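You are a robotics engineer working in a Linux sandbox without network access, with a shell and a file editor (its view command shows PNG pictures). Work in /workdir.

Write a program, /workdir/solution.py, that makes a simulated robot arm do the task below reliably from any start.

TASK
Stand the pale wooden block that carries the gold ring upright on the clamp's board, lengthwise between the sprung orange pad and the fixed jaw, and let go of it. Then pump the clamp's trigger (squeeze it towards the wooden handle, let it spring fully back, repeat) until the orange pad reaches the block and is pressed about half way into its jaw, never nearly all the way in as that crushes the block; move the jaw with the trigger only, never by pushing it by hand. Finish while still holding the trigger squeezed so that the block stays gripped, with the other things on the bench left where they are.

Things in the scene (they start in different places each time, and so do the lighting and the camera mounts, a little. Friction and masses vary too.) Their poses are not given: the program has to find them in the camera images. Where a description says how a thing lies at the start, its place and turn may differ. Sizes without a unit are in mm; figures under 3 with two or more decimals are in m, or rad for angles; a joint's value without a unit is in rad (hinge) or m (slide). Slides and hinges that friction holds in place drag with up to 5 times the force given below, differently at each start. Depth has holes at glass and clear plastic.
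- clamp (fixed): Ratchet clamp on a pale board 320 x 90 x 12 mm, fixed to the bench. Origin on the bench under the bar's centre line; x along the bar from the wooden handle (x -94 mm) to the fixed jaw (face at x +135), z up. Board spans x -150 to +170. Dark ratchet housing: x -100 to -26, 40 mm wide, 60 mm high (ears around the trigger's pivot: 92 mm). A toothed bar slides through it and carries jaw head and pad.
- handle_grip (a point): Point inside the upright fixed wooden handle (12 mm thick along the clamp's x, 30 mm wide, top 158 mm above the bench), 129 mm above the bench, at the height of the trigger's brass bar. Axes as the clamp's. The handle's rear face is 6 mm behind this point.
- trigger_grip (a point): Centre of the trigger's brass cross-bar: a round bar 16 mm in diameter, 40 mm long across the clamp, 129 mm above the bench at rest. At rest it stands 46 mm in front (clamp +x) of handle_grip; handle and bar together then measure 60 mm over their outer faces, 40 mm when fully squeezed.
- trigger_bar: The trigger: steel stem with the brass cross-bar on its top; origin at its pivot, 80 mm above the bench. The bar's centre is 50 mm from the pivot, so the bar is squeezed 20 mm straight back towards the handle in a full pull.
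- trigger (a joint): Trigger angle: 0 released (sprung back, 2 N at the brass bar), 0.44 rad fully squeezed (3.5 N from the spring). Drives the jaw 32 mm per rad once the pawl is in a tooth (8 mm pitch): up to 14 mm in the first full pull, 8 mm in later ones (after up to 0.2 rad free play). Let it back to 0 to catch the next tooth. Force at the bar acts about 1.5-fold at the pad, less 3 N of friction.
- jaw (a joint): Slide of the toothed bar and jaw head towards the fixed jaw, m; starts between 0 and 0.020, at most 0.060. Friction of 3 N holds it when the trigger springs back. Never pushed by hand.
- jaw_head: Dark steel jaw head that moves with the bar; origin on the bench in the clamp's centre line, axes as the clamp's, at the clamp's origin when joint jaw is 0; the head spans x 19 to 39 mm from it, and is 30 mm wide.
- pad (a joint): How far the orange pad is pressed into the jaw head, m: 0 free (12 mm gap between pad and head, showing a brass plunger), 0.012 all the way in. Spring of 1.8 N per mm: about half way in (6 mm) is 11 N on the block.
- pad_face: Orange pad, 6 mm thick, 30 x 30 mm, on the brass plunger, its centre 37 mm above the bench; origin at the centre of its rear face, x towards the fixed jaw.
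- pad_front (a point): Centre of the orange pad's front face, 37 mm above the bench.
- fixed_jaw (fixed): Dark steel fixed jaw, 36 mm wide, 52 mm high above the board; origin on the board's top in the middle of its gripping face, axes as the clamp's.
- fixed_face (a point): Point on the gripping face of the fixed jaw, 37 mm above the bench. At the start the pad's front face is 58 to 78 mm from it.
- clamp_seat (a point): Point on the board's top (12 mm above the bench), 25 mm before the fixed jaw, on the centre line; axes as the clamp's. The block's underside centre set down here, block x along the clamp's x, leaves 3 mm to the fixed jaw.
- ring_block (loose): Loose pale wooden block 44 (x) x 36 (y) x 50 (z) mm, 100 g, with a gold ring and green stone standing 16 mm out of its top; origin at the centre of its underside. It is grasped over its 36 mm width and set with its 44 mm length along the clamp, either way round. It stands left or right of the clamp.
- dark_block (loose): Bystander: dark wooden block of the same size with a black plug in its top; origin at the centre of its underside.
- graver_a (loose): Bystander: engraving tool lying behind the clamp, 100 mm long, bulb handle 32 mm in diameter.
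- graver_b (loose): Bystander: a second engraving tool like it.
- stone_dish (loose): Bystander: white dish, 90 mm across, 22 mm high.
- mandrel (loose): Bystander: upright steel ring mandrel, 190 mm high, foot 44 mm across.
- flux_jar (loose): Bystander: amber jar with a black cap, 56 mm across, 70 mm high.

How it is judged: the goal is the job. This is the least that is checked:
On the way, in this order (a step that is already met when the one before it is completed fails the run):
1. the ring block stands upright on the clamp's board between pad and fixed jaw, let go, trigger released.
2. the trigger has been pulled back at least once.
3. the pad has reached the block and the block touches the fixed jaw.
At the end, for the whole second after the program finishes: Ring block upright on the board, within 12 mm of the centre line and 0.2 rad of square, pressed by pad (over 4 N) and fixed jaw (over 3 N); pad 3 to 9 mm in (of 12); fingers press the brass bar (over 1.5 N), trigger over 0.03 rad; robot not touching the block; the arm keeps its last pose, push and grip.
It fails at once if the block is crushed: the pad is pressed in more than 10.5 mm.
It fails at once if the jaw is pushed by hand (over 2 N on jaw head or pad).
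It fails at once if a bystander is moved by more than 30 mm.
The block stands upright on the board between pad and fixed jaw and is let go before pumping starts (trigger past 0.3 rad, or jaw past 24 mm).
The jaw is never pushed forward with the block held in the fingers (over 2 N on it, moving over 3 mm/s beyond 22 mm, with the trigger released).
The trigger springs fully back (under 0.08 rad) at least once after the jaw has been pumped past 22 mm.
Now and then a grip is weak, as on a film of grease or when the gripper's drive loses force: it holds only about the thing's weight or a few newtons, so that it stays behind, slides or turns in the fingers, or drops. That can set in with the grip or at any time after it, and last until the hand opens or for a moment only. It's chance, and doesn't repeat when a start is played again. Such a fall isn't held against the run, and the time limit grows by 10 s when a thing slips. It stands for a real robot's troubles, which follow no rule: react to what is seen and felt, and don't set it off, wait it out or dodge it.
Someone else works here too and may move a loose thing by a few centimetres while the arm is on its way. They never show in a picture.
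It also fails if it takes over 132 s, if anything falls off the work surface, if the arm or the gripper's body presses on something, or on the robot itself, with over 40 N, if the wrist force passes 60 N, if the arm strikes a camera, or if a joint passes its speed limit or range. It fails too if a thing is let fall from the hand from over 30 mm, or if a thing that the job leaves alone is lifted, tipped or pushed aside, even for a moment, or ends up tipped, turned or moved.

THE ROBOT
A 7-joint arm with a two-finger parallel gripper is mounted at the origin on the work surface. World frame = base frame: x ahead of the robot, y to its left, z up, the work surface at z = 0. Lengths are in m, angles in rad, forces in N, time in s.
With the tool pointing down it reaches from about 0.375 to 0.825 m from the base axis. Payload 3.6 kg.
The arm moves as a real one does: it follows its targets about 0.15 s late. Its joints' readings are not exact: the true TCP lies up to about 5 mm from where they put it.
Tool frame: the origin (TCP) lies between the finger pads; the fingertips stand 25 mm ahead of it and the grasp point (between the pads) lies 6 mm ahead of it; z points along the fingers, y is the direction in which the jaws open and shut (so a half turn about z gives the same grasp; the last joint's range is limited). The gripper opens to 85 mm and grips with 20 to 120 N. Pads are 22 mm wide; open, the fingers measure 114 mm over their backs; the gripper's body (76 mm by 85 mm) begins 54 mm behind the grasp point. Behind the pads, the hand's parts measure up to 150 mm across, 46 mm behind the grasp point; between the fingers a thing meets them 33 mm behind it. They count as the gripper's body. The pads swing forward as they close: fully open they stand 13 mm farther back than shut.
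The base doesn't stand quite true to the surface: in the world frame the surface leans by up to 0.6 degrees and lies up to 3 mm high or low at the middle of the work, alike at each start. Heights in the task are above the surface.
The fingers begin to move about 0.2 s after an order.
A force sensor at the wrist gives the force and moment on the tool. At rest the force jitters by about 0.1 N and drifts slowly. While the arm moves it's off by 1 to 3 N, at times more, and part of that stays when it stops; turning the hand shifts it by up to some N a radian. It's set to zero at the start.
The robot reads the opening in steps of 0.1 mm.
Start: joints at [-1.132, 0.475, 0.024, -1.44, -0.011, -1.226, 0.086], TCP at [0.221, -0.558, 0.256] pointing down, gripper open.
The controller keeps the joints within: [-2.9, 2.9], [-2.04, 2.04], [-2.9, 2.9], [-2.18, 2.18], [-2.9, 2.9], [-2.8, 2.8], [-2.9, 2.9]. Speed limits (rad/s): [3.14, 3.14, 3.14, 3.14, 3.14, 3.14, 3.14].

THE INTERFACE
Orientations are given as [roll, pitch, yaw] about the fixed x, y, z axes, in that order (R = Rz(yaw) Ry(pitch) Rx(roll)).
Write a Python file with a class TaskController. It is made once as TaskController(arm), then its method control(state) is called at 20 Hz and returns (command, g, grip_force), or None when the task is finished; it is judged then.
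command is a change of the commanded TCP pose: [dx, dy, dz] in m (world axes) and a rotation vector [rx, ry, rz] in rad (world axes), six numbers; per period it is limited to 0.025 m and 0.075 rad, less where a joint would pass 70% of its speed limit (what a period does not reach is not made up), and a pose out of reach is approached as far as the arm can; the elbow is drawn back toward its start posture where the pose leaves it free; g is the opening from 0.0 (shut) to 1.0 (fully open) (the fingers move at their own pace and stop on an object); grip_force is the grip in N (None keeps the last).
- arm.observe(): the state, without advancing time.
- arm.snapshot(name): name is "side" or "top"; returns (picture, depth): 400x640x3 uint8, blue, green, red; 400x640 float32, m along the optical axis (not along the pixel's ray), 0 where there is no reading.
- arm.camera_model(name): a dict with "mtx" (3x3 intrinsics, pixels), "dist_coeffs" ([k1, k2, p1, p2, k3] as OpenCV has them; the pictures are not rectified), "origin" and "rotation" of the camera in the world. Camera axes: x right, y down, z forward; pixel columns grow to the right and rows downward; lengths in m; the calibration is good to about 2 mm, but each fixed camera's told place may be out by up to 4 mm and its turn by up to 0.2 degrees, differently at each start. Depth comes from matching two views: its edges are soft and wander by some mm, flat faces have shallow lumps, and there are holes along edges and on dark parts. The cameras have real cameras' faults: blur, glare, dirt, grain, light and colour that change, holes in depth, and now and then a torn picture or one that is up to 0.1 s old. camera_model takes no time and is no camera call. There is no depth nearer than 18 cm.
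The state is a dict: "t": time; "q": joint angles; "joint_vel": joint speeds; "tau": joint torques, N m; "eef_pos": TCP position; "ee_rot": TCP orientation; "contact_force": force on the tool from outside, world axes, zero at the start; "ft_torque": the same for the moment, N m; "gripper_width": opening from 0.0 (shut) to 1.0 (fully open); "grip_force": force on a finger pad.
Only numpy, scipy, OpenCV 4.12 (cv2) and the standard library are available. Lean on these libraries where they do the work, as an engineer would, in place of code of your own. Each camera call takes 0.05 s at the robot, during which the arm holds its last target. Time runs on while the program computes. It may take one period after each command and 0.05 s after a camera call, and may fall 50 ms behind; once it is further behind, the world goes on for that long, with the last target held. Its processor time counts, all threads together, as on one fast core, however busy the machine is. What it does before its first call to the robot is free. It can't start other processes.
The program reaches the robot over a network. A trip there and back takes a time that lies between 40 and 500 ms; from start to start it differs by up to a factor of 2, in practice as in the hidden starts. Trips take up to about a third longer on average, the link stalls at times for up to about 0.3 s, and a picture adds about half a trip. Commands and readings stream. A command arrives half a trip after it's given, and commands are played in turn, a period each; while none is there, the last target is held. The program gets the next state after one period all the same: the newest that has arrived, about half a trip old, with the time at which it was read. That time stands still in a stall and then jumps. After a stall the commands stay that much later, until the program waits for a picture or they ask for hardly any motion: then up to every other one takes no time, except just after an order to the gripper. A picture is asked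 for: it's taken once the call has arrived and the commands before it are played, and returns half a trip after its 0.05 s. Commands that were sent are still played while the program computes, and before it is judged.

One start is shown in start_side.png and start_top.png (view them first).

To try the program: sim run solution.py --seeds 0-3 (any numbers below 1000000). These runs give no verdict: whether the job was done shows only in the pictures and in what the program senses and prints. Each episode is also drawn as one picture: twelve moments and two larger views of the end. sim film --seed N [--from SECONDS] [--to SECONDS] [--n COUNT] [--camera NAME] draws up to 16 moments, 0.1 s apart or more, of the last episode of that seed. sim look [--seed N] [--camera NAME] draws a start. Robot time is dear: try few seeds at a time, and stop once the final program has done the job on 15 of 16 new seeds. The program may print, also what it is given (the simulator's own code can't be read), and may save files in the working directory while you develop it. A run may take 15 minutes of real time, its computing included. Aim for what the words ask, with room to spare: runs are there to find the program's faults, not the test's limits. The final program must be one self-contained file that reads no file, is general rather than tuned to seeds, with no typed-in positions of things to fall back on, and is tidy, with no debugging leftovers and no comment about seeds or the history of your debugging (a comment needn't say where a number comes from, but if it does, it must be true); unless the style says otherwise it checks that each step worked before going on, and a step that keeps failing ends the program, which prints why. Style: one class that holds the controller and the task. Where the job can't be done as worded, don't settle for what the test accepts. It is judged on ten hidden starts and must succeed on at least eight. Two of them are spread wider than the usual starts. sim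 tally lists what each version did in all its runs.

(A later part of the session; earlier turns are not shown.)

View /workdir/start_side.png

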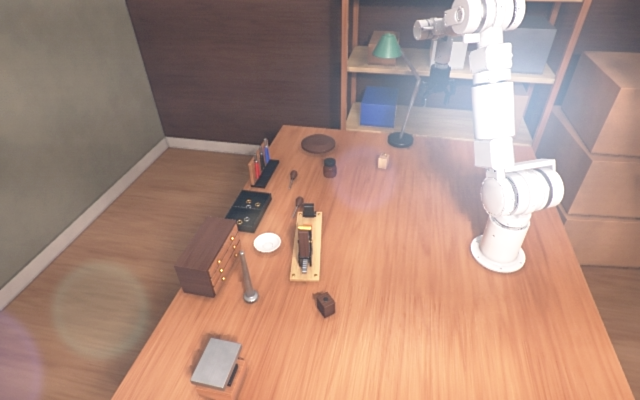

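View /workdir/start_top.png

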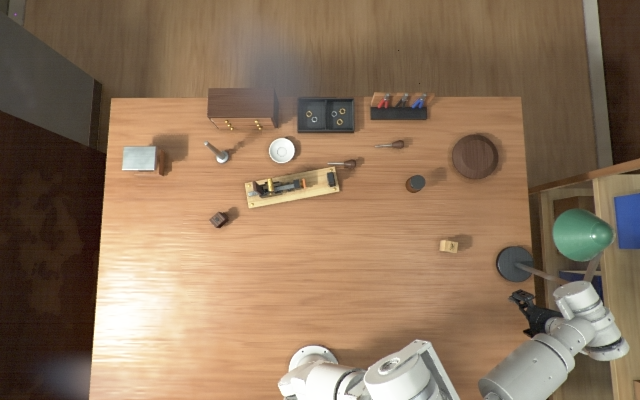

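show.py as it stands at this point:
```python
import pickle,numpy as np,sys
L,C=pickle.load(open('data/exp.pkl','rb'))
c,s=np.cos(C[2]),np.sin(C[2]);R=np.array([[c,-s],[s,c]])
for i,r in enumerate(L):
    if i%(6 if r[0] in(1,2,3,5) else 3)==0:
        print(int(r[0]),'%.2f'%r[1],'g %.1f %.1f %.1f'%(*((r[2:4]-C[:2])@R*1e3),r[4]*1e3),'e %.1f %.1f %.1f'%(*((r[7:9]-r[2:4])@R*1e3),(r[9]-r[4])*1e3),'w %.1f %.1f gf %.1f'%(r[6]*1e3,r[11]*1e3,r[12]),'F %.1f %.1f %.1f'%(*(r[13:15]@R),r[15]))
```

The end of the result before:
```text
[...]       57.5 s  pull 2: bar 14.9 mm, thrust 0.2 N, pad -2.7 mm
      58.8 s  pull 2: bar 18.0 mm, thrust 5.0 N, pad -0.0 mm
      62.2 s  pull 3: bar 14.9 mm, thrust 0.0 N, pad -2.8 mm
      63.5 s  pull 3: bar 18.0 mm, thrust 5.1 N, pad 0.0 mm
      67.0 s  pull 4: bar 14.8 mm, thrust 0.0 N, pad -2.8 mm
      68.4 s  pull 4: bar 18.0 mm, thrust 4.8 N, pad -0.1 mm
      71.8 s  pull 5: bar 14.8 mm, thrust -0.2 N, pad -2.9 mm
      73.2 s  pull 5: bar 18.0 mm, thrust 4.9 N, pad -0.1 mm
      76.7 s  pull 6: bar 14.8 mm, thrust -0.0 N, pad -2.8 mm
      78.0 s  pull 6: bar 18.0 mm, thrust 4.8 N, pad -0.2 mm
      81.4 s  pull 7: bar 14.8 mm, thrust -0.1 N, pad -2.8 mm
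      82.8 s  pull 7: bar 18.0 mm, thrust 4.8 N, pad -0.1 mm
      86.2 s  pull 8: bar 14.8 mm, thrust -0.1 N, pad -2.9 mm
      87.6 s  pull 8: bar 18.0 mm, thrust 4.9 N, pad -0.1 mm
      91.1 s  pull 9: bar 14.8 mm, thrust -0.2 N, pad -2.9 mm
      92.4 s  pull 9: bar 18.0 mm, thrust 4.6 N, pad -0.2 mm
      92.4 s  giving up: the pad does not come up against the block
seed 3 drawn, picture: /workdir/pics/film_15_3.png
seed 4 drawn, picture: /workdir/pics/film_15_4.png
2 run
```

View /workdir/pics/film_15_3.png

```bash
cd /workdir; cat > show.py <<'E'
import pickle,numpy as np,sys
D=pickle.load(open(sys.argv[1],'rb'));C=D['clamp'];t0,t1,k=float(sys.argv[2]),float(sys.argv[3]),int(sys.argv[4])
c,s=np.cos(C[2]),np.sin(C[2]);R=np.array([[c,-s],[s,c]]);last=None
for i,(n,st,g,o) in enumerate(D['log']):
    if t0<=st['t']<=t1 and ((k and i%k==0) or (not k and n!=last)):
        p=st['eef_pos'];F=st['contact_force']
        print('%.2f'%st['t'],'p %.1f %.1f %.1f'%(*((p[:2]-C[:2])@R*1e3),(p[2]-D['bench']@[*p[:2],1])*1e3),'e %.1f %.1f %.1f'%(*((p[:2]-g[:2])@R*1e3),(p[2]-g[2])*1e3),'w %.1f %.1f gf %.1f'%(o*1e3,st['gripper_width']*85,st['grip_force']),'F %.1f %.1f %.1f'%(*(F[:2]@R),F[2]),n[-45:])
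    last=n
E
python3 show.py data/run_5408.pkl 0 58 0; python3 show.py data/run_5408.pkl 56 68 2
```

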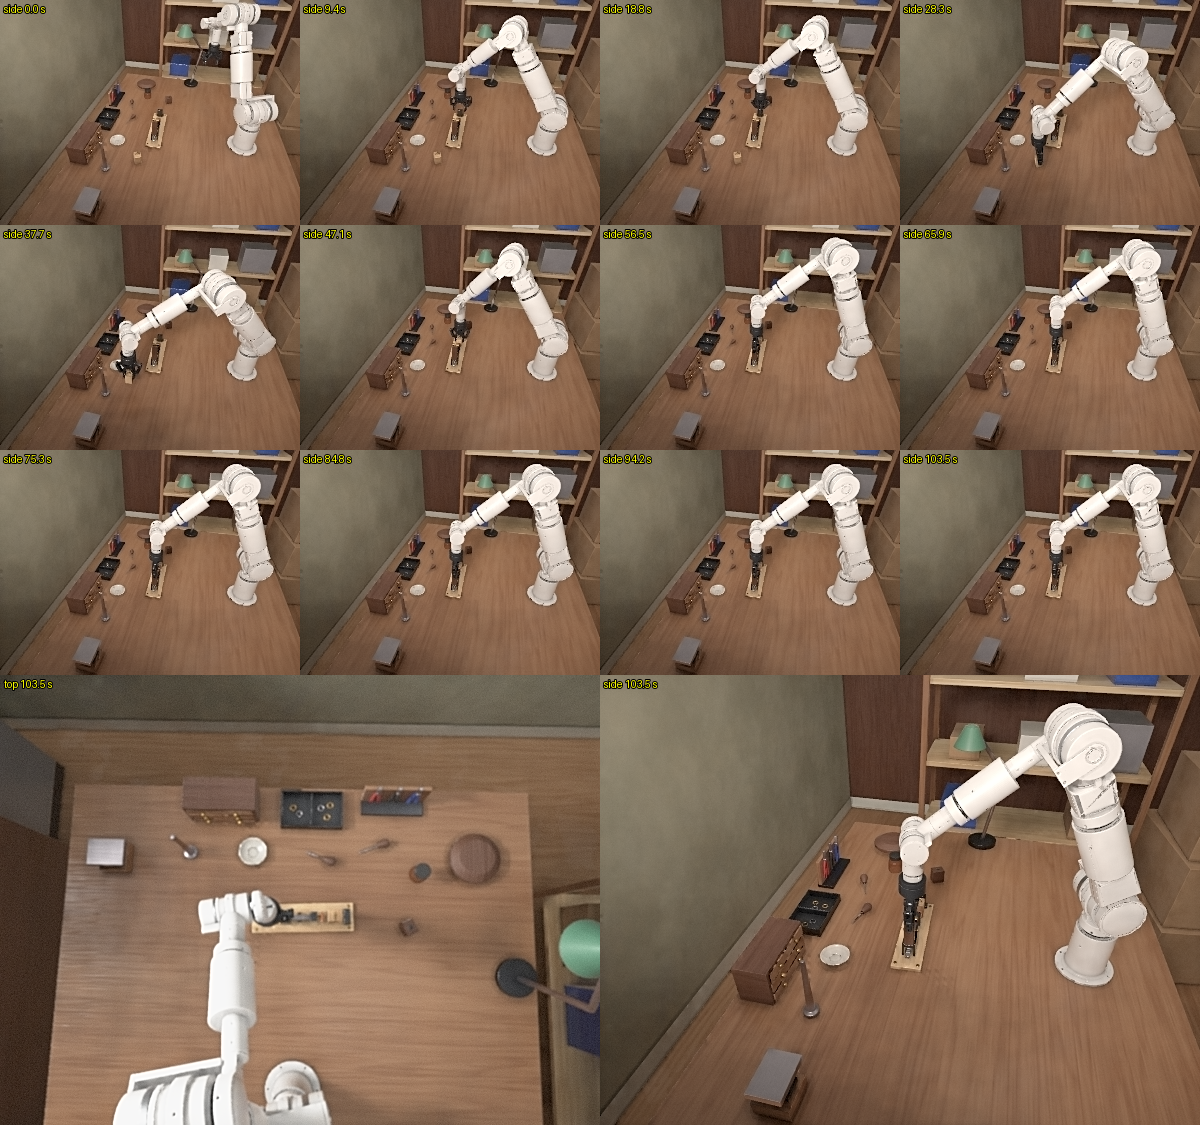

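```text
0.00 p 535.3 -317.2 254.5 e 0.0 0.0 0.0 w 85.0 85.0 gf 0.0 F 0.0 0.0 0.0 attempt/survey
2.07 p 535.4 -317.2 254.6 e 1.2 -0.9 0.5 w 64.0 85.0 gf 0.0 F 0.1 -0.2 -0.0 attempt/feel_fixed_jaw/travel/move
4.35 p 243.5 -78.3 158.9 e 102.4 -82.2 44.0 w 64.0 64.0 gf 0.0 F 1.4 0.3 -0.5 attempt/feel_fixed_jaw/move
5.00 p 139.5 2.3 119.7 e -1.6 -1.5 43.3 w 64.0 64.0 gf 0.0 F 0.1 0.3 -0.5 attempt/feel_fixed_jaw/settle/until
5.66 p 141.3 3.8 77.9 e 0.1 -0.1 1.5 w 63.3 64.0 gf 0.0 F 0.4 0.2 -0.3 attempt/feel_fixed_jaw/close_until_touch
8.30 p 140.8 2.2 76.8 e -0.4 -1.7 0.4 w 64.0 40.4 gf 2.9 F -1.6 -5.4 4.2 attempt/feel_fixed_jaw/wait
8.54 p 140.9 0.7 76.9 e -0.2 -3.1 -0.5 w 64.0 37.1 gf 6.0 F -3.5 -11.9 10.3 attempt/feel_fixed_jaw/move
9.12 p 141.4 2.7 76.8 e 0.3 2.7 -27.6 w 0.0 42.4 gf 0.0 F 0.7 0.7 -0.6 attempt/feel_fixed_jaw/until
10.30 p 141.0 -0.3 104.7 e -0.2 -0.3 1.0 w 0.0 0.7 gf 0.0 F 0.5 0.1 -0.3 attempt/feel_fixed_jaw/feel
14.86 p 141.0 -0.3 89.0 e -0.2 -0.3 -0.7 w 0.0 0.0 gf 2.3 F 0.3 -0.0 4.6 attempt/feel_fixed_jaw/move
15.96 p 127.0 -0.3 96.5 e 18.9 -0.3 19.6 w 0.0 0.0 gf 0.0 F 0.8 0.3 -0.2 attempt/feel_fixed_jaw/settle/until
16.64 p 107.0 0.1 78.5 e -1.8 0.1 1.5 w 0.0 0.0 gf 0.0 F 0.3 -0.1 -0.1 attempt/feel_fixed_jaw/feel
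19.09 p 124.0 -0.3 77.4 e 0.9 -0.3 -0.0 w 0.0 -0.0 gf 2.9 F -5.4 1.6 0.5 attempt/feel_fixed_jaw/move
19.74 p 124.1 -0.2 77.4 e 16.0 -0.2 -34.1 w 85.0 -0.0 gf 5.2 F -9.9 -1.6 5.5 ttempt/seat_block/look_from_aside/travel/move
22.42 p -295.8 -1.6 207.1 e 86.9 0.6 37.3 w 85.0 85.0 gf 0.0 F 0.1 -1.6 0.4 attempt/seat_block/look_from_aside/wait
22.67 p -356.3 -1.4 198.5 e 26.4 0.9 28.6 w 85.0 85.0 gf 0.0 F -0.3 -1.6 0.7 attempt/seat_block/look_from_aside
24.62 p -383.1 -2.6 170.4 e -1.5 -1.0 1.2 w 85.0 85.0 gf 0.0 F 0.0 -1.7 -0.2 attempt/seat_block/pick_block/travel/move
25.50 p -371.3 6.3 160.7 e -89.3 -45.8 63.6 w 85.0 85.0 gf 0.0 F -1.3 -2.6 0.1 seat_block/pick_block/lower_around_block/move
26.04 p -282.9 49.8 102.8 e -1.0 -2.4 35.8 w 85.0 85.0 gf 0.0 F 0.4 -1.6 -0.8 ck/pick_block/lower_around_block/settle/until
27.36 p -281.9 51.6 67.2 e 0.1 -0.6 0.9 w 85.0 85.0 gf 0.0 F 0.2 -1.7 -0.4 seat_block/pick_block/lower_around_block/feel
29.62 p -282.1 51.9 57.6 e -0.2 -0.2 2.2 w 85.0 85.0 gf 0.0 F -0.2 -1.6 -0.2 seat_block/pick_block/lower_around_block/move
30.02 p -282.1 51.9 56.4 e -0.2 -0.3 13.4 w 85.0 85.0 gf 0.0 F -0.1 -1.6 0.1 mpt/seat_block/pick_block/close_on_block/wait
30.32 p -282.2 52.0 55.6 e -0.2 -0.1 12.6 w 0.0 85.0 gf 0.0 F 0.4 -1.7 0.1 attempt/seat_block/pick_block/close_on_block
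31.65 p -282.3 52.4 43.4 e -0.4 0.3 0.4 w 85.0 43.9 gf 20.8 F 0.0 -1.3 2.6 t/seat_block/pick_block/turn_over_block/until
32.47 p -281.5 50.5 42.7 e 0.4 -1.6 -0.3 w 85.0 50.9 gf 0.0 F 0.1 -2.0 -0.3 pt/seat_block/pick_block/turn_over_block/move
34.01 p -281.2 52.8 43.2 e 0.8 0.7 0.2 w 85.0 85.0 gf 0.0 F -0.1 -0.4 0.1 mpt/seat_block/pick_block/close_on_block/wait
34.32 p -282.5 52.2 43.2 e -0.6 0.1 0.2 w 0.0 85.0 gf 0.0 F 0.1 0.3 -0.6 attempt/seat_block/pick_block/close_on_block
35.66 p -282.3 52.4 43.5 e -0.3 0.2 -0.3 w 0.0 35.6 gf 22.5 F -0.1 0.1 0.8 attempt/seat_block/carry_block/move
40.19 p 107.0 92.3 135.4 e -2.0 92.3 -4.0 w 0.0 35.6 gf 22.3 F 1.0 0.1 -1.0 ttempt/seat_block/set_block_down/settle/until
40.98 p 109.0 0.5 139.4 e -0.0 0.5 0.8 w 0.0 35.6 gf 22.3 F 0.5 0.3 -0.9 attempt/seat_block/set_block_down/move
42.45 p 109.0 -0.2 107.2 e -0.0 -0.2 30.2 w 0.0 35.6 gf 22.3 F 0.5 0.5 -1.3 ttempt/seat_block/set_block_down/settle/until
43.12 p 108.9 -0.3 78.2 e -0.1 -0.3 1.9 w 0.0 35.6 gf 22.3 F 0.4 0.3 -1.0 attempt/seat_block/set_block_down/feel
46.92 p 108.9 -0.2 54.4 e -0.1 -0.2 0.0 w 0.0 35.6 gf 23.5 F -0.5 -1.9 8.5 attempt/seat_block/set_block_down/wait
47.08 p 108.9 -0.2 54.3 e -0.1 -0.2 -0.1 w 70.0 35.6 gf 25.0 F -1.4 -5.7 21.4 attempt/seat_block/set_block_down/until
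47.94 p 107.9 -0.1 53.2 e -1.1 -0.1 -2.0 w 70.0 51.2 gf 0.0 F -0.0 0.5 -1.5 attempt/seat_block/set_block_down/move
48.90 p 108.3 -0.8 66.6 e -0.7 -0.8 -60.0 w 70.0 70.0 gf 0.0 F 0.3 0.1 -0.2 ttempt/seat_block/look_from_aside/travel/move
50.97 p -11.1 2.3 205.8 e 58.9 2.3 8.0 w 70.0 70.0 gf 0.0 F -0.8 -0.5 0.1 attempt/seat_block/look_from_aside/wait
51.19 p -41.7 2.4 205.3 e 28.3 2.4 7.3 w 70.0 70.0 gf 0.0 F 0.4 -2.1 0.1 attempt/seat_block/look_from_aside
53.10 p -70.2 -0.3 198.4 e -0.2 -0.3 0.4 w 80.0 70.0 gf 0.0 F -0.2 -1.3 0.0 attempt/take_trigger/travel/move
53.52 p -70.2 -0.3 198.4 e -0.2 -0.3 1.1 w 80.0 70.0 gf 0.0 F -0.1 -1.4 -0.2 attempt/take_trigger/move
54.71 p -70.3 0.4 173.5 e -5.3 0.4 40.1 w 80.0 80.0 gf 0.0 F -0.7 -0.9 -0.4 attempt/take_trigger/settle/until
56.01 p -65.0 -1.2 133.4 e -0.0 -1.2 0.0 w 79.3 80.0 gf 0.0 F -0.2 -1.2 0.2 attempt/take_trigger/close_until_touch
56.05 p -65.0 -1.1 133.5 e -0.0 -1.1 0.1 w 78.6 80.0 gf 0.0 F -0.1 -1.3 0.0 attempt/take_trigger/close_until_touch
56.12 p -65.1 -0.8 133.6 e -0.1 -0.8 0.2 w 77.2 80.0 gf 0.0 F -0.1 -1.4 -0.1 attempt/take_trigger/close_until_touch
56.20 p -65.1 -0.6 133.7 e -0.1 -0.6 0.2 w 75.8 80.0 gf 0.0 F -0.1 -1.4 -0.2 attempt/take_trigger/close_until_touch
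56.33 p -65.2 -0.5 133.7 e -0.2 -0.5 0.3 w 74.4 80.0 gf 0.0 F -0.1 -1.4 -0.1 attempt/take_trigger/close_until_touch
56.42 p -65.2 -0.4 133.8 e -0.2 -0.4 0.3 w 73.0 80.0 gf 0.0 F -0.1 -1.3 -0.1 attempt/take_trigger/close_until_touch
56.50 p -65.2 -0.3 133.8 e -0.2 -0.3 0.4 w 71.6 80.0 gf 0.0 F -0.1 -1.3 -0.1 attempt/take_trigger/close_until_touch
56.62 p -65.2 -0.3 133.8 e -0.2 -0.3 0.4 w 70.2 80.0 gf 0.0 F -0.1 -1.4 -0.2 attempt/take_trigger/close_until_touch
56.69 p -65.2 -0.2 133.8 e -0.2 -0.2 0.4 w 70.0 80.0 gf 0.0 F -0.0 -1.2 -0.2 attempt/take_trigger/close_until_touch
56.87 p -65.2 -0.2 133.8 e -0.2 -0.2 0.4 w 68.6 78.3 gf 0.0 F -0.1 -1.3 -0.1 attempt/take_trigger/close_until_touch
56.97 p -65.2 -0.1 133.8 e -0.2 -0.1 0.4 w 67.2 76.9 gf 0.0 F -0.1 -1.3 -0.1 attempt/take_trigger/close_until_touch
57.06 p -65.2 -0.1 133.8 e -0.2 -0.1 0.4 w 65.9 75.8 gf 0.0 F -0.0 -1.3 -0.1 attempt/take_trigger/close_until_touch
57.12 p -65.2 -0.1 133.8 e -0.2 -0.1 0.4 w 64.8 74.8 gf 0.0 F -0.1 -1.2 -0.0 attempt/take_trigger/close_until_touch
57.23 p -65.2 -0.1 133.8 e -0.2 -0.1 0.4 w 63.4 73.2 gf 0.0 F -0.1 -1.3 -0.2 attempt/take_trigger/close_until_touch
57.35 p -65.2 -0.0 133.8 e -0.2 -0.0 0.4 w 62.0 71.7 gf 0.0 F -0.2 -1.4 -0.1 attempt/take_trigger/close_until_touch
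57.44 p -65.2 -0.2 133.8 e -0.2 -0.2 0.4 w 62.0 70.3 gf 0.0 F -0.1 -1.3 -0.1 attempt/take_trigger/close_until_touch
57.57 p -65.2 -0.2 133.8 e -0.2 -0.2 0.4 w 62.0 69.7 gf 0.0 F -0.1 -1.2 -0.1 attempt/take_trigger/close_until_touch
57.64 p -65.2 -0.2 133.8 e -0.2 -0.2 0.4 w 62.0 68.7 gf 0.0 F -0.0 -1.3 -0.1 attempt/take_trigger/close_until_touch
57.77 p -65.5 -0.2 133.9 e -0.5 -0.2 0.4 w 62.0 66.9 gf 0.7 F -0.7 -1.3 1.6 attempt/take_trigger/close_until_touch
57.86 p -66.3 -0.4 133.8 e -1.3 -0.4 0.4 w 62.0 65.9 gf 0.0 F -0.1 -1.3 -0.3 attempt/take_trigger/close_until_touch
57.95 p -66.6 -0.4 133.9 e -1.6 -0.4 0.5 w 62.0 64.8 gf 0.6 F -1.6 -1.4 0.9 attempt/take_trigger/close_until_touch
58.07 p -67.3 -0.3 134.1 e 0.1 -0.3 0.7 w 67.3 63.2 gf 3.7 F -8.0 -3.5 5.4 pump/release_trigger/ramp_trigger
58.16 p -67.8 -0.3 134.3 e -0.4 -0.3 0.9 w 70.0 62.1 gf 3.2 F -6.7 -3.5 6.5 pump/release_trigger/until
58.26 p -67.8 -0.3 134.3 e -0.4 -0.3 0.9 w 70.0 62.1 gf 3.4 F -7.0 -3.5 6.2 pump/release_trigger/until
58.34 p -67.8 -0.3 134.3 e -0.4 -0.3 0.9 w 70.0 62.1 gf 3.4 F -6.9 -3.1 5.9 pump/release_trigger/until
58.43 p -67.8 -0.3 134.3 e -0.4 -0.3 0.9 w 70.0 62.1 gf 3.4 F -6.9 -3.3 6.2 pump/release_trigger/until
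58.52 p -67.8 -0.3 134.3 e -0.4 -0.3 0.9 w 70.0 62.1 gf 3.4 F -7.0 -3.3 6.1 pump/release_trigger/until
58.67 p -67.9 -0.3 134.3 e -0.5 -0.3 0.9 w 70.0 62.1 gf 2.2 F -4.7 -2.3 4.2 pump/release_trigger/until
58.77 p -67.9 -0.2 134.1 e -0.5 -0.2 0.6 w 70.0 62.6 gf 0.0 F -0.4 -1.2 0.5 pump/release_trigger/until
58.84 p -66.9 -0.4 133.8 e 0.5 -0.4 0.4 w 70.0 66.9 gf 0.0 F -0.5 -1.4 -0.2 pump/release_trigger/until
58.97 p -66.3 -0.5 133.6 e 1.1 -0.5 0.2 w 70.0 70.0 gf 0.0 F -0.3 -1.4 -0.0 pump/release_trigger
59.02 p -66.5 -0.6 133.6 e 0.9 -0.6 0.1 w 70.0 70.0 gf 0.0 F -0.4 -1.2 -0.4 pump/release_trigger
59.17 p -67.0 -0.4 133.7 e 0.4 -0.4 0.3 w 68.5 70.0 gf 0.0 F -0.3 -1.4 -0.2 pump/squeeze_trigger/ramp_trigger
59.26 p -67.2 -0.4 133.8 e 0.2 -0.4 0.3 w 65.6 70.0 gf 0.0 F -0.3 -1.1 -0.1 pump/squeeze_trigger/ramp_trigger
59.36 p -67.4 -0.4 133.8 e 0.0 -0.4 0.4 w 62.6 70.0 gf 0.0 F -0.2 -1.3 -0.2 pump/squeeze_trigger/ramp_trigger
59.39 p -67.4 -0.4 133.8 e 0.1 -0.4 0.3 w 59.7 70.0 gf 0.0 F -0.2 -1.3 -0.2 pump/squeeze_trigger/ramp_trigger
59.55 p -67.5 -0.4 133.8 e 1.5 -0.4 -0.3 w 56.8 70.0 gf 0.0 F -0.2 -1.3 -0.1 pump/squeeze_trigger/ramp_trigger
59.66 p -67.5 -0.3 133.8 e 2.9 -0.3 -0.9 w 53.8 70.0 gf 0.0 F -0.2 -1.2 -0.1 pump/squeeze_trigger/ramp_trigger
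59.71 p -67.5 -0.3 133.8 e 4.4 -0.3 -1.4 w 50.9 70.0 gf 0.0 F -0.2 -1.3 -0.0 pump/squeeze_trigger/ramp_trigger
59.85 p -67.6 -0.3 133.8 e 5.9 -0.3 -1.8 w 47.9 70.0 gf 0.0 F -0.2 -1.4 -0.0 pump/squeeze_trigger/ramp_trigger
59.97 p -67.6 -0.3 133.8 e 7.3 -0.3 -2.2 w 45.0 68.1 gf 0.0 F -0.3 -1.3 0.1 pump/squeeze_trigger/ramp_trigger
60.05 p -67.6 -0.3 133.8 e 7.7 -0.3 -2.3 w 44.2 65.7 gf 0.0 F -0.2 -1.3 -0.0 pump/squeeze_trigger/ramp_trigger
60.17 p -67.9 -0.2 133.9 e 7.8 -0.2 -2.3 w 43.5 62.2 gf 2.4 F -3.4 -1.6 4.5 pump/squeeze_trigger/ramp_trigger
60.24 p -69.3 -0.1 134.1 e 6.7 -0.1 -2.2 w 42.7 59.9 gf 1.5 F 2.1 -1.1 0.4 pump/squeeze_trigger/ramp_trigger
60.36 p -70.6 -0.1 134.7 e 5.8 -0.1 -1.8 w 42.0 56.9 gf 2.0 F 1.6 -1.5 3.2 pump/squeeze_trigger/ramp_trigger
60.43 p -71.8 -0.0 135.0 e 4.6 -0.0 -1.4 w 42.0 54.2 gf 4.8 F -3.7 -3.4 4.6 pump/squeeze_trigger/until
60.56 p -73.6 0.0 135.3 e 2.8 0.0 -1.1 w 42.0 51.0 gf 1.6 F 1.8 -1.5 3.4 pump/squeeze_trigger/until
60.67 p -75.1 0.0 135.6 e 1.3 0.0 -0.8 w 42.0 47.5 gf 7.2 F -2.7 -2.3 11.9 pump/squeeze_trigger/until
60.77 p -76.4 0.1 135.8 e -0.0 0.1 -0.6 w 42.0 44.9 gf 5.1 F -2.7 -1.7 9.1 pump/squeeze_trigger/until
60.87 p -76.8 0.1 135.9 e -0.4 0.1 -0.5 w 42.0 44.2 gf 5.4 F -3.2 -2.7 9.4 pump/squeeze_trigger/until
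60.95 p -77.1 0.1 136.0 e -0.7 0.1 -0.4 w 42.0 43.7 gf 4.6 F -1.7 -2.2 6.5 pump/squeeze_trigger/until
61.04 p -77.4 0.1 136.2 e -1.0 0.1 -0.3 w 42.0 42.9 gf 7.2 F -2.3 -1.8 6.0 pump/squeeze_trigger/until
61.16 p -77.8 0.1 136.3 e -1.4 0.1 -0.2 w 42.0 42.2 gf 7.4 F -2.7 -2.6 8.1 pump/squeeze_trigger
61.25 p -77.8 0.1 136.3 e -1.4 0.1 -0.1 w 42.0 42.2 gf 7.5 F -2.8 -1.8 5.8 pump/squeeze_trigger
61.36 p -77.8 0.1 136.3 e -1.4 0.1 -0.1 w 42.0 42.2 gf 7.6 F -2.9 -1.8 4.1 pump/squeeze_trigger
61.46 p -77.8 0.1 136.3 e -4.2 0.1 0.6 w 47.6 42.2 gf 8.0 F -3.9 -1.8 3.7 pump/release_trigger/ramp_trigger
61.56 p -77.8 0.1 136.3 e -7.0 0.1 1.5 w 53.2 42.2 gf 8.4 F -4.8 -1.9 3.6 pump/release_trigger/ramp_trigger
61.65 p -77.7 0.1 136.3 e -9.8 0.1 2.6 w 58.8 42.2 gf 8.8 F -5.7 -2.0 3.1 pump/release_trigger/ramp_trigger
61.74 p -77.7 0.1 136.3 e -10.4 0.1 2.9 w 64.4 42.2 gf 8.8 F -5.7 -2.0 2.5 pump/release_trigger/ramp_trigger
61.86 p -77.7 0.1 136.3 e -10.4 0.1 2.9 w 70.0 42.2 gf 8.8 F -5.7 -1.9 2.0 pump/release_trigger/ramp_trigger
61.97 p -77.7 0.1 136.3 e -10.4 0.1 2.9 w 70.0 42.2 gf 8.7 F -5.7 -1.9 1.4 pump/release_trigger/until
62.07 p -77.7 0.1 136.3 e -10.3 0.1 2.9 w 70.0 42.2 gf 9.3 F -6.7 -2.1 1.7 pump/release_trigger/until
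62.14 p -76.9 0.1 136.2 e -9.5 0.1 2.8 w 70.0 44.1 gf 1.8 F -0.1 -1.5 -3.1 pump/release_trigger/until
62.23 p -74.6 0.2 136.2 e -7.2 0.2 2.8 w 70.0 49.0 gf 0.1 F -0.8 -1.4 -0.5 pump/release_trigger/until
62.37 p -70.9 0.6 135.7 e -3.5 0.6 2.3 w 70.0 55.9 gf 8.0 F -11.0 -4.4 3.8 pump/release_trigger/until
62.43 p -69.1 0.7 135.4 e -1.7 0.7 2.0 w 70.0 60.2 gf 0.0 F -0.6 -1.0 -0.4 pump/release_trigger/until
62.55 p -66.6 0.5 134.9 e 0.8 0.5 1.5 w 70.0 66.8 gf 0.0 F -0.1 -1.4 0.1 pump/release_trigger/until
62.66 p -65.4 0.3 134.4 e 2.0 0.3 1.0 w 70.0 70.0 gf 0.0 F -0.2 -1.3 0.0 pump/release_trigger
62.76 p -64.8 0.1 134.2 e 2.6 0.1 0.8 w 70.0 70.0 gf 0.0 F -0.4 -1.5 -0.0 pump/release_trigger
62.87 p -65.0 0.1 134.0 e 2.4 0.1 0.6 w 68.5 70.0 gf 0.0 F -0.5 -1.4 0.1 pump/squeeze_trigger/ramp_trigger
62.94 p -65.4 -0.0 134.0 e 2.0 -0.0 0.5 w 65.6 70.0 gf 0.0 F -0.5 -1.2 0.0 pump/squeeze_trigger/ramp_trigger
63.07 p -66.3 -0.1 133.9 e 1.1 -0.1 0.5 w 62.7 70.0 gf 0.0 F -0.3 -1.7 -0.1 pump/squeeze_trigger/ramp_trigger
63.17 p -66.8 -0.2 133.9 e 0.7 -0.2 0.4 w 59.8 70.0 gf 0.0 F -0.4 -1.6 0.1 pump/squeeze_trigger/ramp_trigger
63.26 p -67.1 -0.2 133.9 e 1.9 -0.2 -0.2 w 56.9 70.0 gf 0.0 F -0.2 -1.3 0.1 pump/squeeze_trigger/ramp_trigger
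63.32 p -67.2 -0.2 133.9 e 3.2 -0.2 -0.8 w 54.0 70.0 gf 0.0 F -0.3 -1.4 0.1 pump/squeeze_trigger/ramp_trigger
63.47 p -67.5 -0.3 133.8 e 4.4 -0.3 -1.4 w 51.0 70.0 gf 0.0 F -0.3 -1.5 0.1 pump/squeeze_trigger/ramp_trigger
63.49 p -67.5 -0.3 133.8 e 5.8 -0.3 -1.8 w 48.1 70.0 gf 0.0 F -0.5 -1.5 0.1 pump/squeeze_trigger/ramp_trigger
63.63 p -67.5 -0.4 133.8 e 6.2 -0.4 -2.0 w 47.4 68.8 gf 0.0 F -0.4 -1.4 -0.1 pump/squeeze_trigger/ramp_trigger
63.77 p -67.5 -0.4 133.7 e 6.5 -0.4 -2.1 w 46.6 65.1 gf 0.0 F -0.4 -1.4 0.1 pump/squeeze_trigger/ramp_trigger
63.87 p -67.8 -0.4 133.8 e 6.6 -0.4 -2.2 w 45.9 62.2 gf 2.4 F -3.5 -2.0 4.1 pump/squeeze_trigger/ramp_trigger
63.97 p -69.4 -0.6 133.8 e 5.4 -0.6 -2.2 w 45.1 59.3 gf 1.6 F 2.2 -2.3 3.0 pump/squeeze_trigger/ramp_trigger
64.06 p -70.6 -0.6 133.9 e 4.3 -0.6 -2.1 w 45.1 57.0 gf 2.2 F 2.6 -0.9 3.7 pump/squeeze_trigger/until
64.14 p -71.8 -0.6 134.1 e 3.0 -0.6 -1.9 w 45.1 54.2 gf 4.7 F -1.5 -0.8 8.2 pump/squeeze_trigger/until
64.23 p -73.1 -0.7 134.1 e 1.7 -0.7 -1.9 w 45.1 51.4 gf 5.7 F -4.9 -1.7 5.0 pump/squeeze_trigger/until
64.37 p -75.0 -0.9 134.1 e -0.2 -0.9 -1.9 w 45.1 48.0 gf 2.6 F 2.9 -0.7 4.6 pump/squeeze_trigger/until
64.45 p -75.2 -0.9 134.2 e -0.3 -0.9 -1.9 w 45.1 47.5 gf 5.0 F -3.5 -1.6 2.5 pump/squeeze_trigger/until
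64.57 p -75.7 -0.9 134.4 e -0.8 -0.9 -1.7 w 45.1 46.5 gf 5.0 F -2.1 -1.0 2.3 pump/squeeze_trigger/until
64.63 p -75.9 -0.9 134.5 e -1.1 -0.9 -1.5 w 45.1 46.0 gf 4.4 F -2.5 -0.7 -0.7 pump/squeeze_trigger/until
64.75 p -76.3 -0.9 134.7 e -1.4 -0.9 -1.4 w 45.1 45.3 gf 5.2 F -4.4 -1.0 -2.2 pump/squeeze_trigger
64.84 p -76.2 -0.9 134.7 e -1.4 -0.9 -1.4 w 45.1 45.3 gf 5.8 F -5.3 -0.8 -4.5 pump/squeeze_trigger
64.96 p -76.2 -0.9 134.7 e -1.4 -0.9 -1.4 w 45.1 45.3 gf 5.6 F -5.1 -0.7 -5.2 pump/squeeze_trigger
65.07 p -76.2 -0.9 134.7 e -1.2 -0.9 -1.4 w 44.6 45.3 gf 5.6 F -5.1 -0.7 -5.3 pump/squeeze_trigger/ramp_trigger
65.17 p -76.3 -0.9 134.7 e -0.8 -0.9 -1.5 w 43.9 45.3 gf 5.6 F -5.0 -0.6 -5.2 pump/squeeze_trigger/ramp_trigger
65.25 p -76.2 -0.9 134.7 e -0.4 -0.9 -1.6 w 43.1 45.3 gf 5.6 F -5.1 -0.7 -5.2 pump/squeeze_trigger/ramp_trigger
65.35 p -76.3 -0.9 134.7 e -0.0 -0.9 -1.7 w 42.4 45.3 gf 5.6 F -5.1 -0.7 -5.2 pump/squeeze_trigger/ramp_trigger
65.44 p -76.2 -0.9 134.7 e 0.1 -0.9 -1.7 w 42.0 45.3 gf 5.6 F -5.1 -0.6 -5.3 pump/squeeze_trigger/until
65.57 p -76.2 -0.9 134.7 e 0.1 -0.9 -1.7 w 42.0 45.3 gf 5.6 F -5.1 -0.6 -5.3 pump/squeeze_trigger/until
65.63 p -76.2 -0.9 134.7 e 0.1 -0.9 -1.7 w 42.0 45.3 gf 5.6 F -5.0 -0.6 -5.3 pump/squeeze_trigger/until
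65.76 p -76.3 -0.9 134.8 e 0.1 -0.9 -1.6 w 42.0 45.0 gf 5.0 F -4.2 -0.1 -8.0 pump/squeeze_trigger/until
65.86 p -76.6 -0.9 135.1 e -0.2 -0.9 -1.3 w 42.0 44.4 gf 6.0 F -6.0 0.3 -11.4 pump/squeeze_trigger/until
65.97 p -77.0 -1.0 135.4 e -0.6 -1.0 -1.1 w 42.0 43.7 gf 5.8 F -5.7 0.1 -11.2 pump/squeeze_trigger/until
66.05 p -77.3 -1.0 135.5 e -0.9 -1.0 -1.0 w 42.0 43.0 gf 6.8 F -6.4 -0.4 -9.5 pump/squeeze_trigger/until
66.15 p -77.6 -1.0 135.6 e -1.3 -1.0 -0.9 w 42.0 42.4 gf 8.8 F -7.6 -0.6 -8.1 pump/squeeze_trigger/until
66.26 p -77.8 -1.0 135.6 e -1.4 -1.0 -0.8 w 42.0 42.2 gf 8.7 F -5.6 -0.5 -9.7 pump/squeeze_trigger
66.37 p -77.7 -1.0 135.6 e -1.4 -1.0 -0.8 w 42.0 42.2 gf 8.9 F -5.9 -0.2 -10.2 pump/squeeze_trigger
66.47 p -77.7 -1.0 135.6 e -2.8 -1.0 -0.5 w 44.8 42.2 gf 8.8 F -5.9 0.1 -10.5 pump/release_trigger/ramp_trigger
66.57 p -77.7 -1.0 135.6 e -5.6 -1.0 0.3 w 50.4 42.2 gf 8.9 F -5.8 0.3 -10.7 pump/release_trigger/ramp_trigger
66.62 p -77.7 -1.0 135.6 e -8.4 -1.0 1.3 w 56.0 42.2 gf 8.9 F -5.8 0.5 -10.9 pump/release_trigger/ramp_trigger
66.69 p -77.7 -1.0 135.6 e -10.4 -1.0 2.2 w 61.6 42.2 gf 8.9 F -5.9 0.5 -11.0 pump/release_trigger/ramp_trigger
66.85 p -77.7 -1.0 135.6 e -10.4 -1.0 2.2 w 67.2 42.2 gf 8.9 F -5.9 0.8 -11.6 pump/release_trigger/ramp_trigger
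66.97 p -77.7 -1.0 135.6 e -10.4 -1.0 2.2 w 70.0 42.2 gf 8.9 F -5.9 1.0 -11.7 pump/release_trigger/until
67.07 p -77.7 -1.0 135.6 e -10.4 -1.0 2.2 w 70.0 42.2 gf 8.9 F -5.9 1.3 -12.1 pump/release_trigger/until
67.17 p -77.7 -1.0 135.6 e -10.3 -1.0 2.2 w 70.0 42.2 gf 10.4 F -9.0 1.7 -11.6 pump/release_trigger/until
67.26 p -75.3 -1.0 135.8 e -7.9 -1.0 2.3 w 70.0 47.2 gf 4.0 F -2.3 -2.3 -6.5 pump/release_trigger/until
67.36 p -72.5 -0.4 135.8 e -5.1 -0.4 2.4 w 70.0 52.7 gf 3.0 F -2.6 -1.5 -3.9 pump/release_trigger/until
67.45 p -70.2 0.0 135.9 e -2.8 0.0 2.4 w 70.0 58.0 gf 0.3 F -0.4 -1.2 -0.6 pump/release_trigger/until
67.50 p -68.9 0.3 135.9 e -1.5 0.3 2.5 w 70.0 60.8 gf 0.0 F -0.4 -1.5 0.0 pump/release_trigger/until
67.67 p -66.1 0.8 135.9 e 1.3 0.8 2.4 w 70.0 69.8 gf 0.0 F -0.6 -1.3 -0.0 pump/release_trigger
67.76 p -65.3 0.5 135.6 e 2.1 0.5 2.2 w 70.0 70.0 gf 0.0 F -0.4 -1.5 -0.2 pump/release_trigger
67.87 p -65.1 0.3 135.4 e 2.3 0.3 2.0 w 70.0 70.0 gf 0.0 F -0.6 -1.3 -0.2 pump/release_trigger
67.95 p -65.1 0.3 135.3 e 2.3 0.3 1.9 w 67.1 70.0 gf 0.0 F -0.4 -1.4 -0.1 pump/squeeze_trigger/ramp_trigger
```

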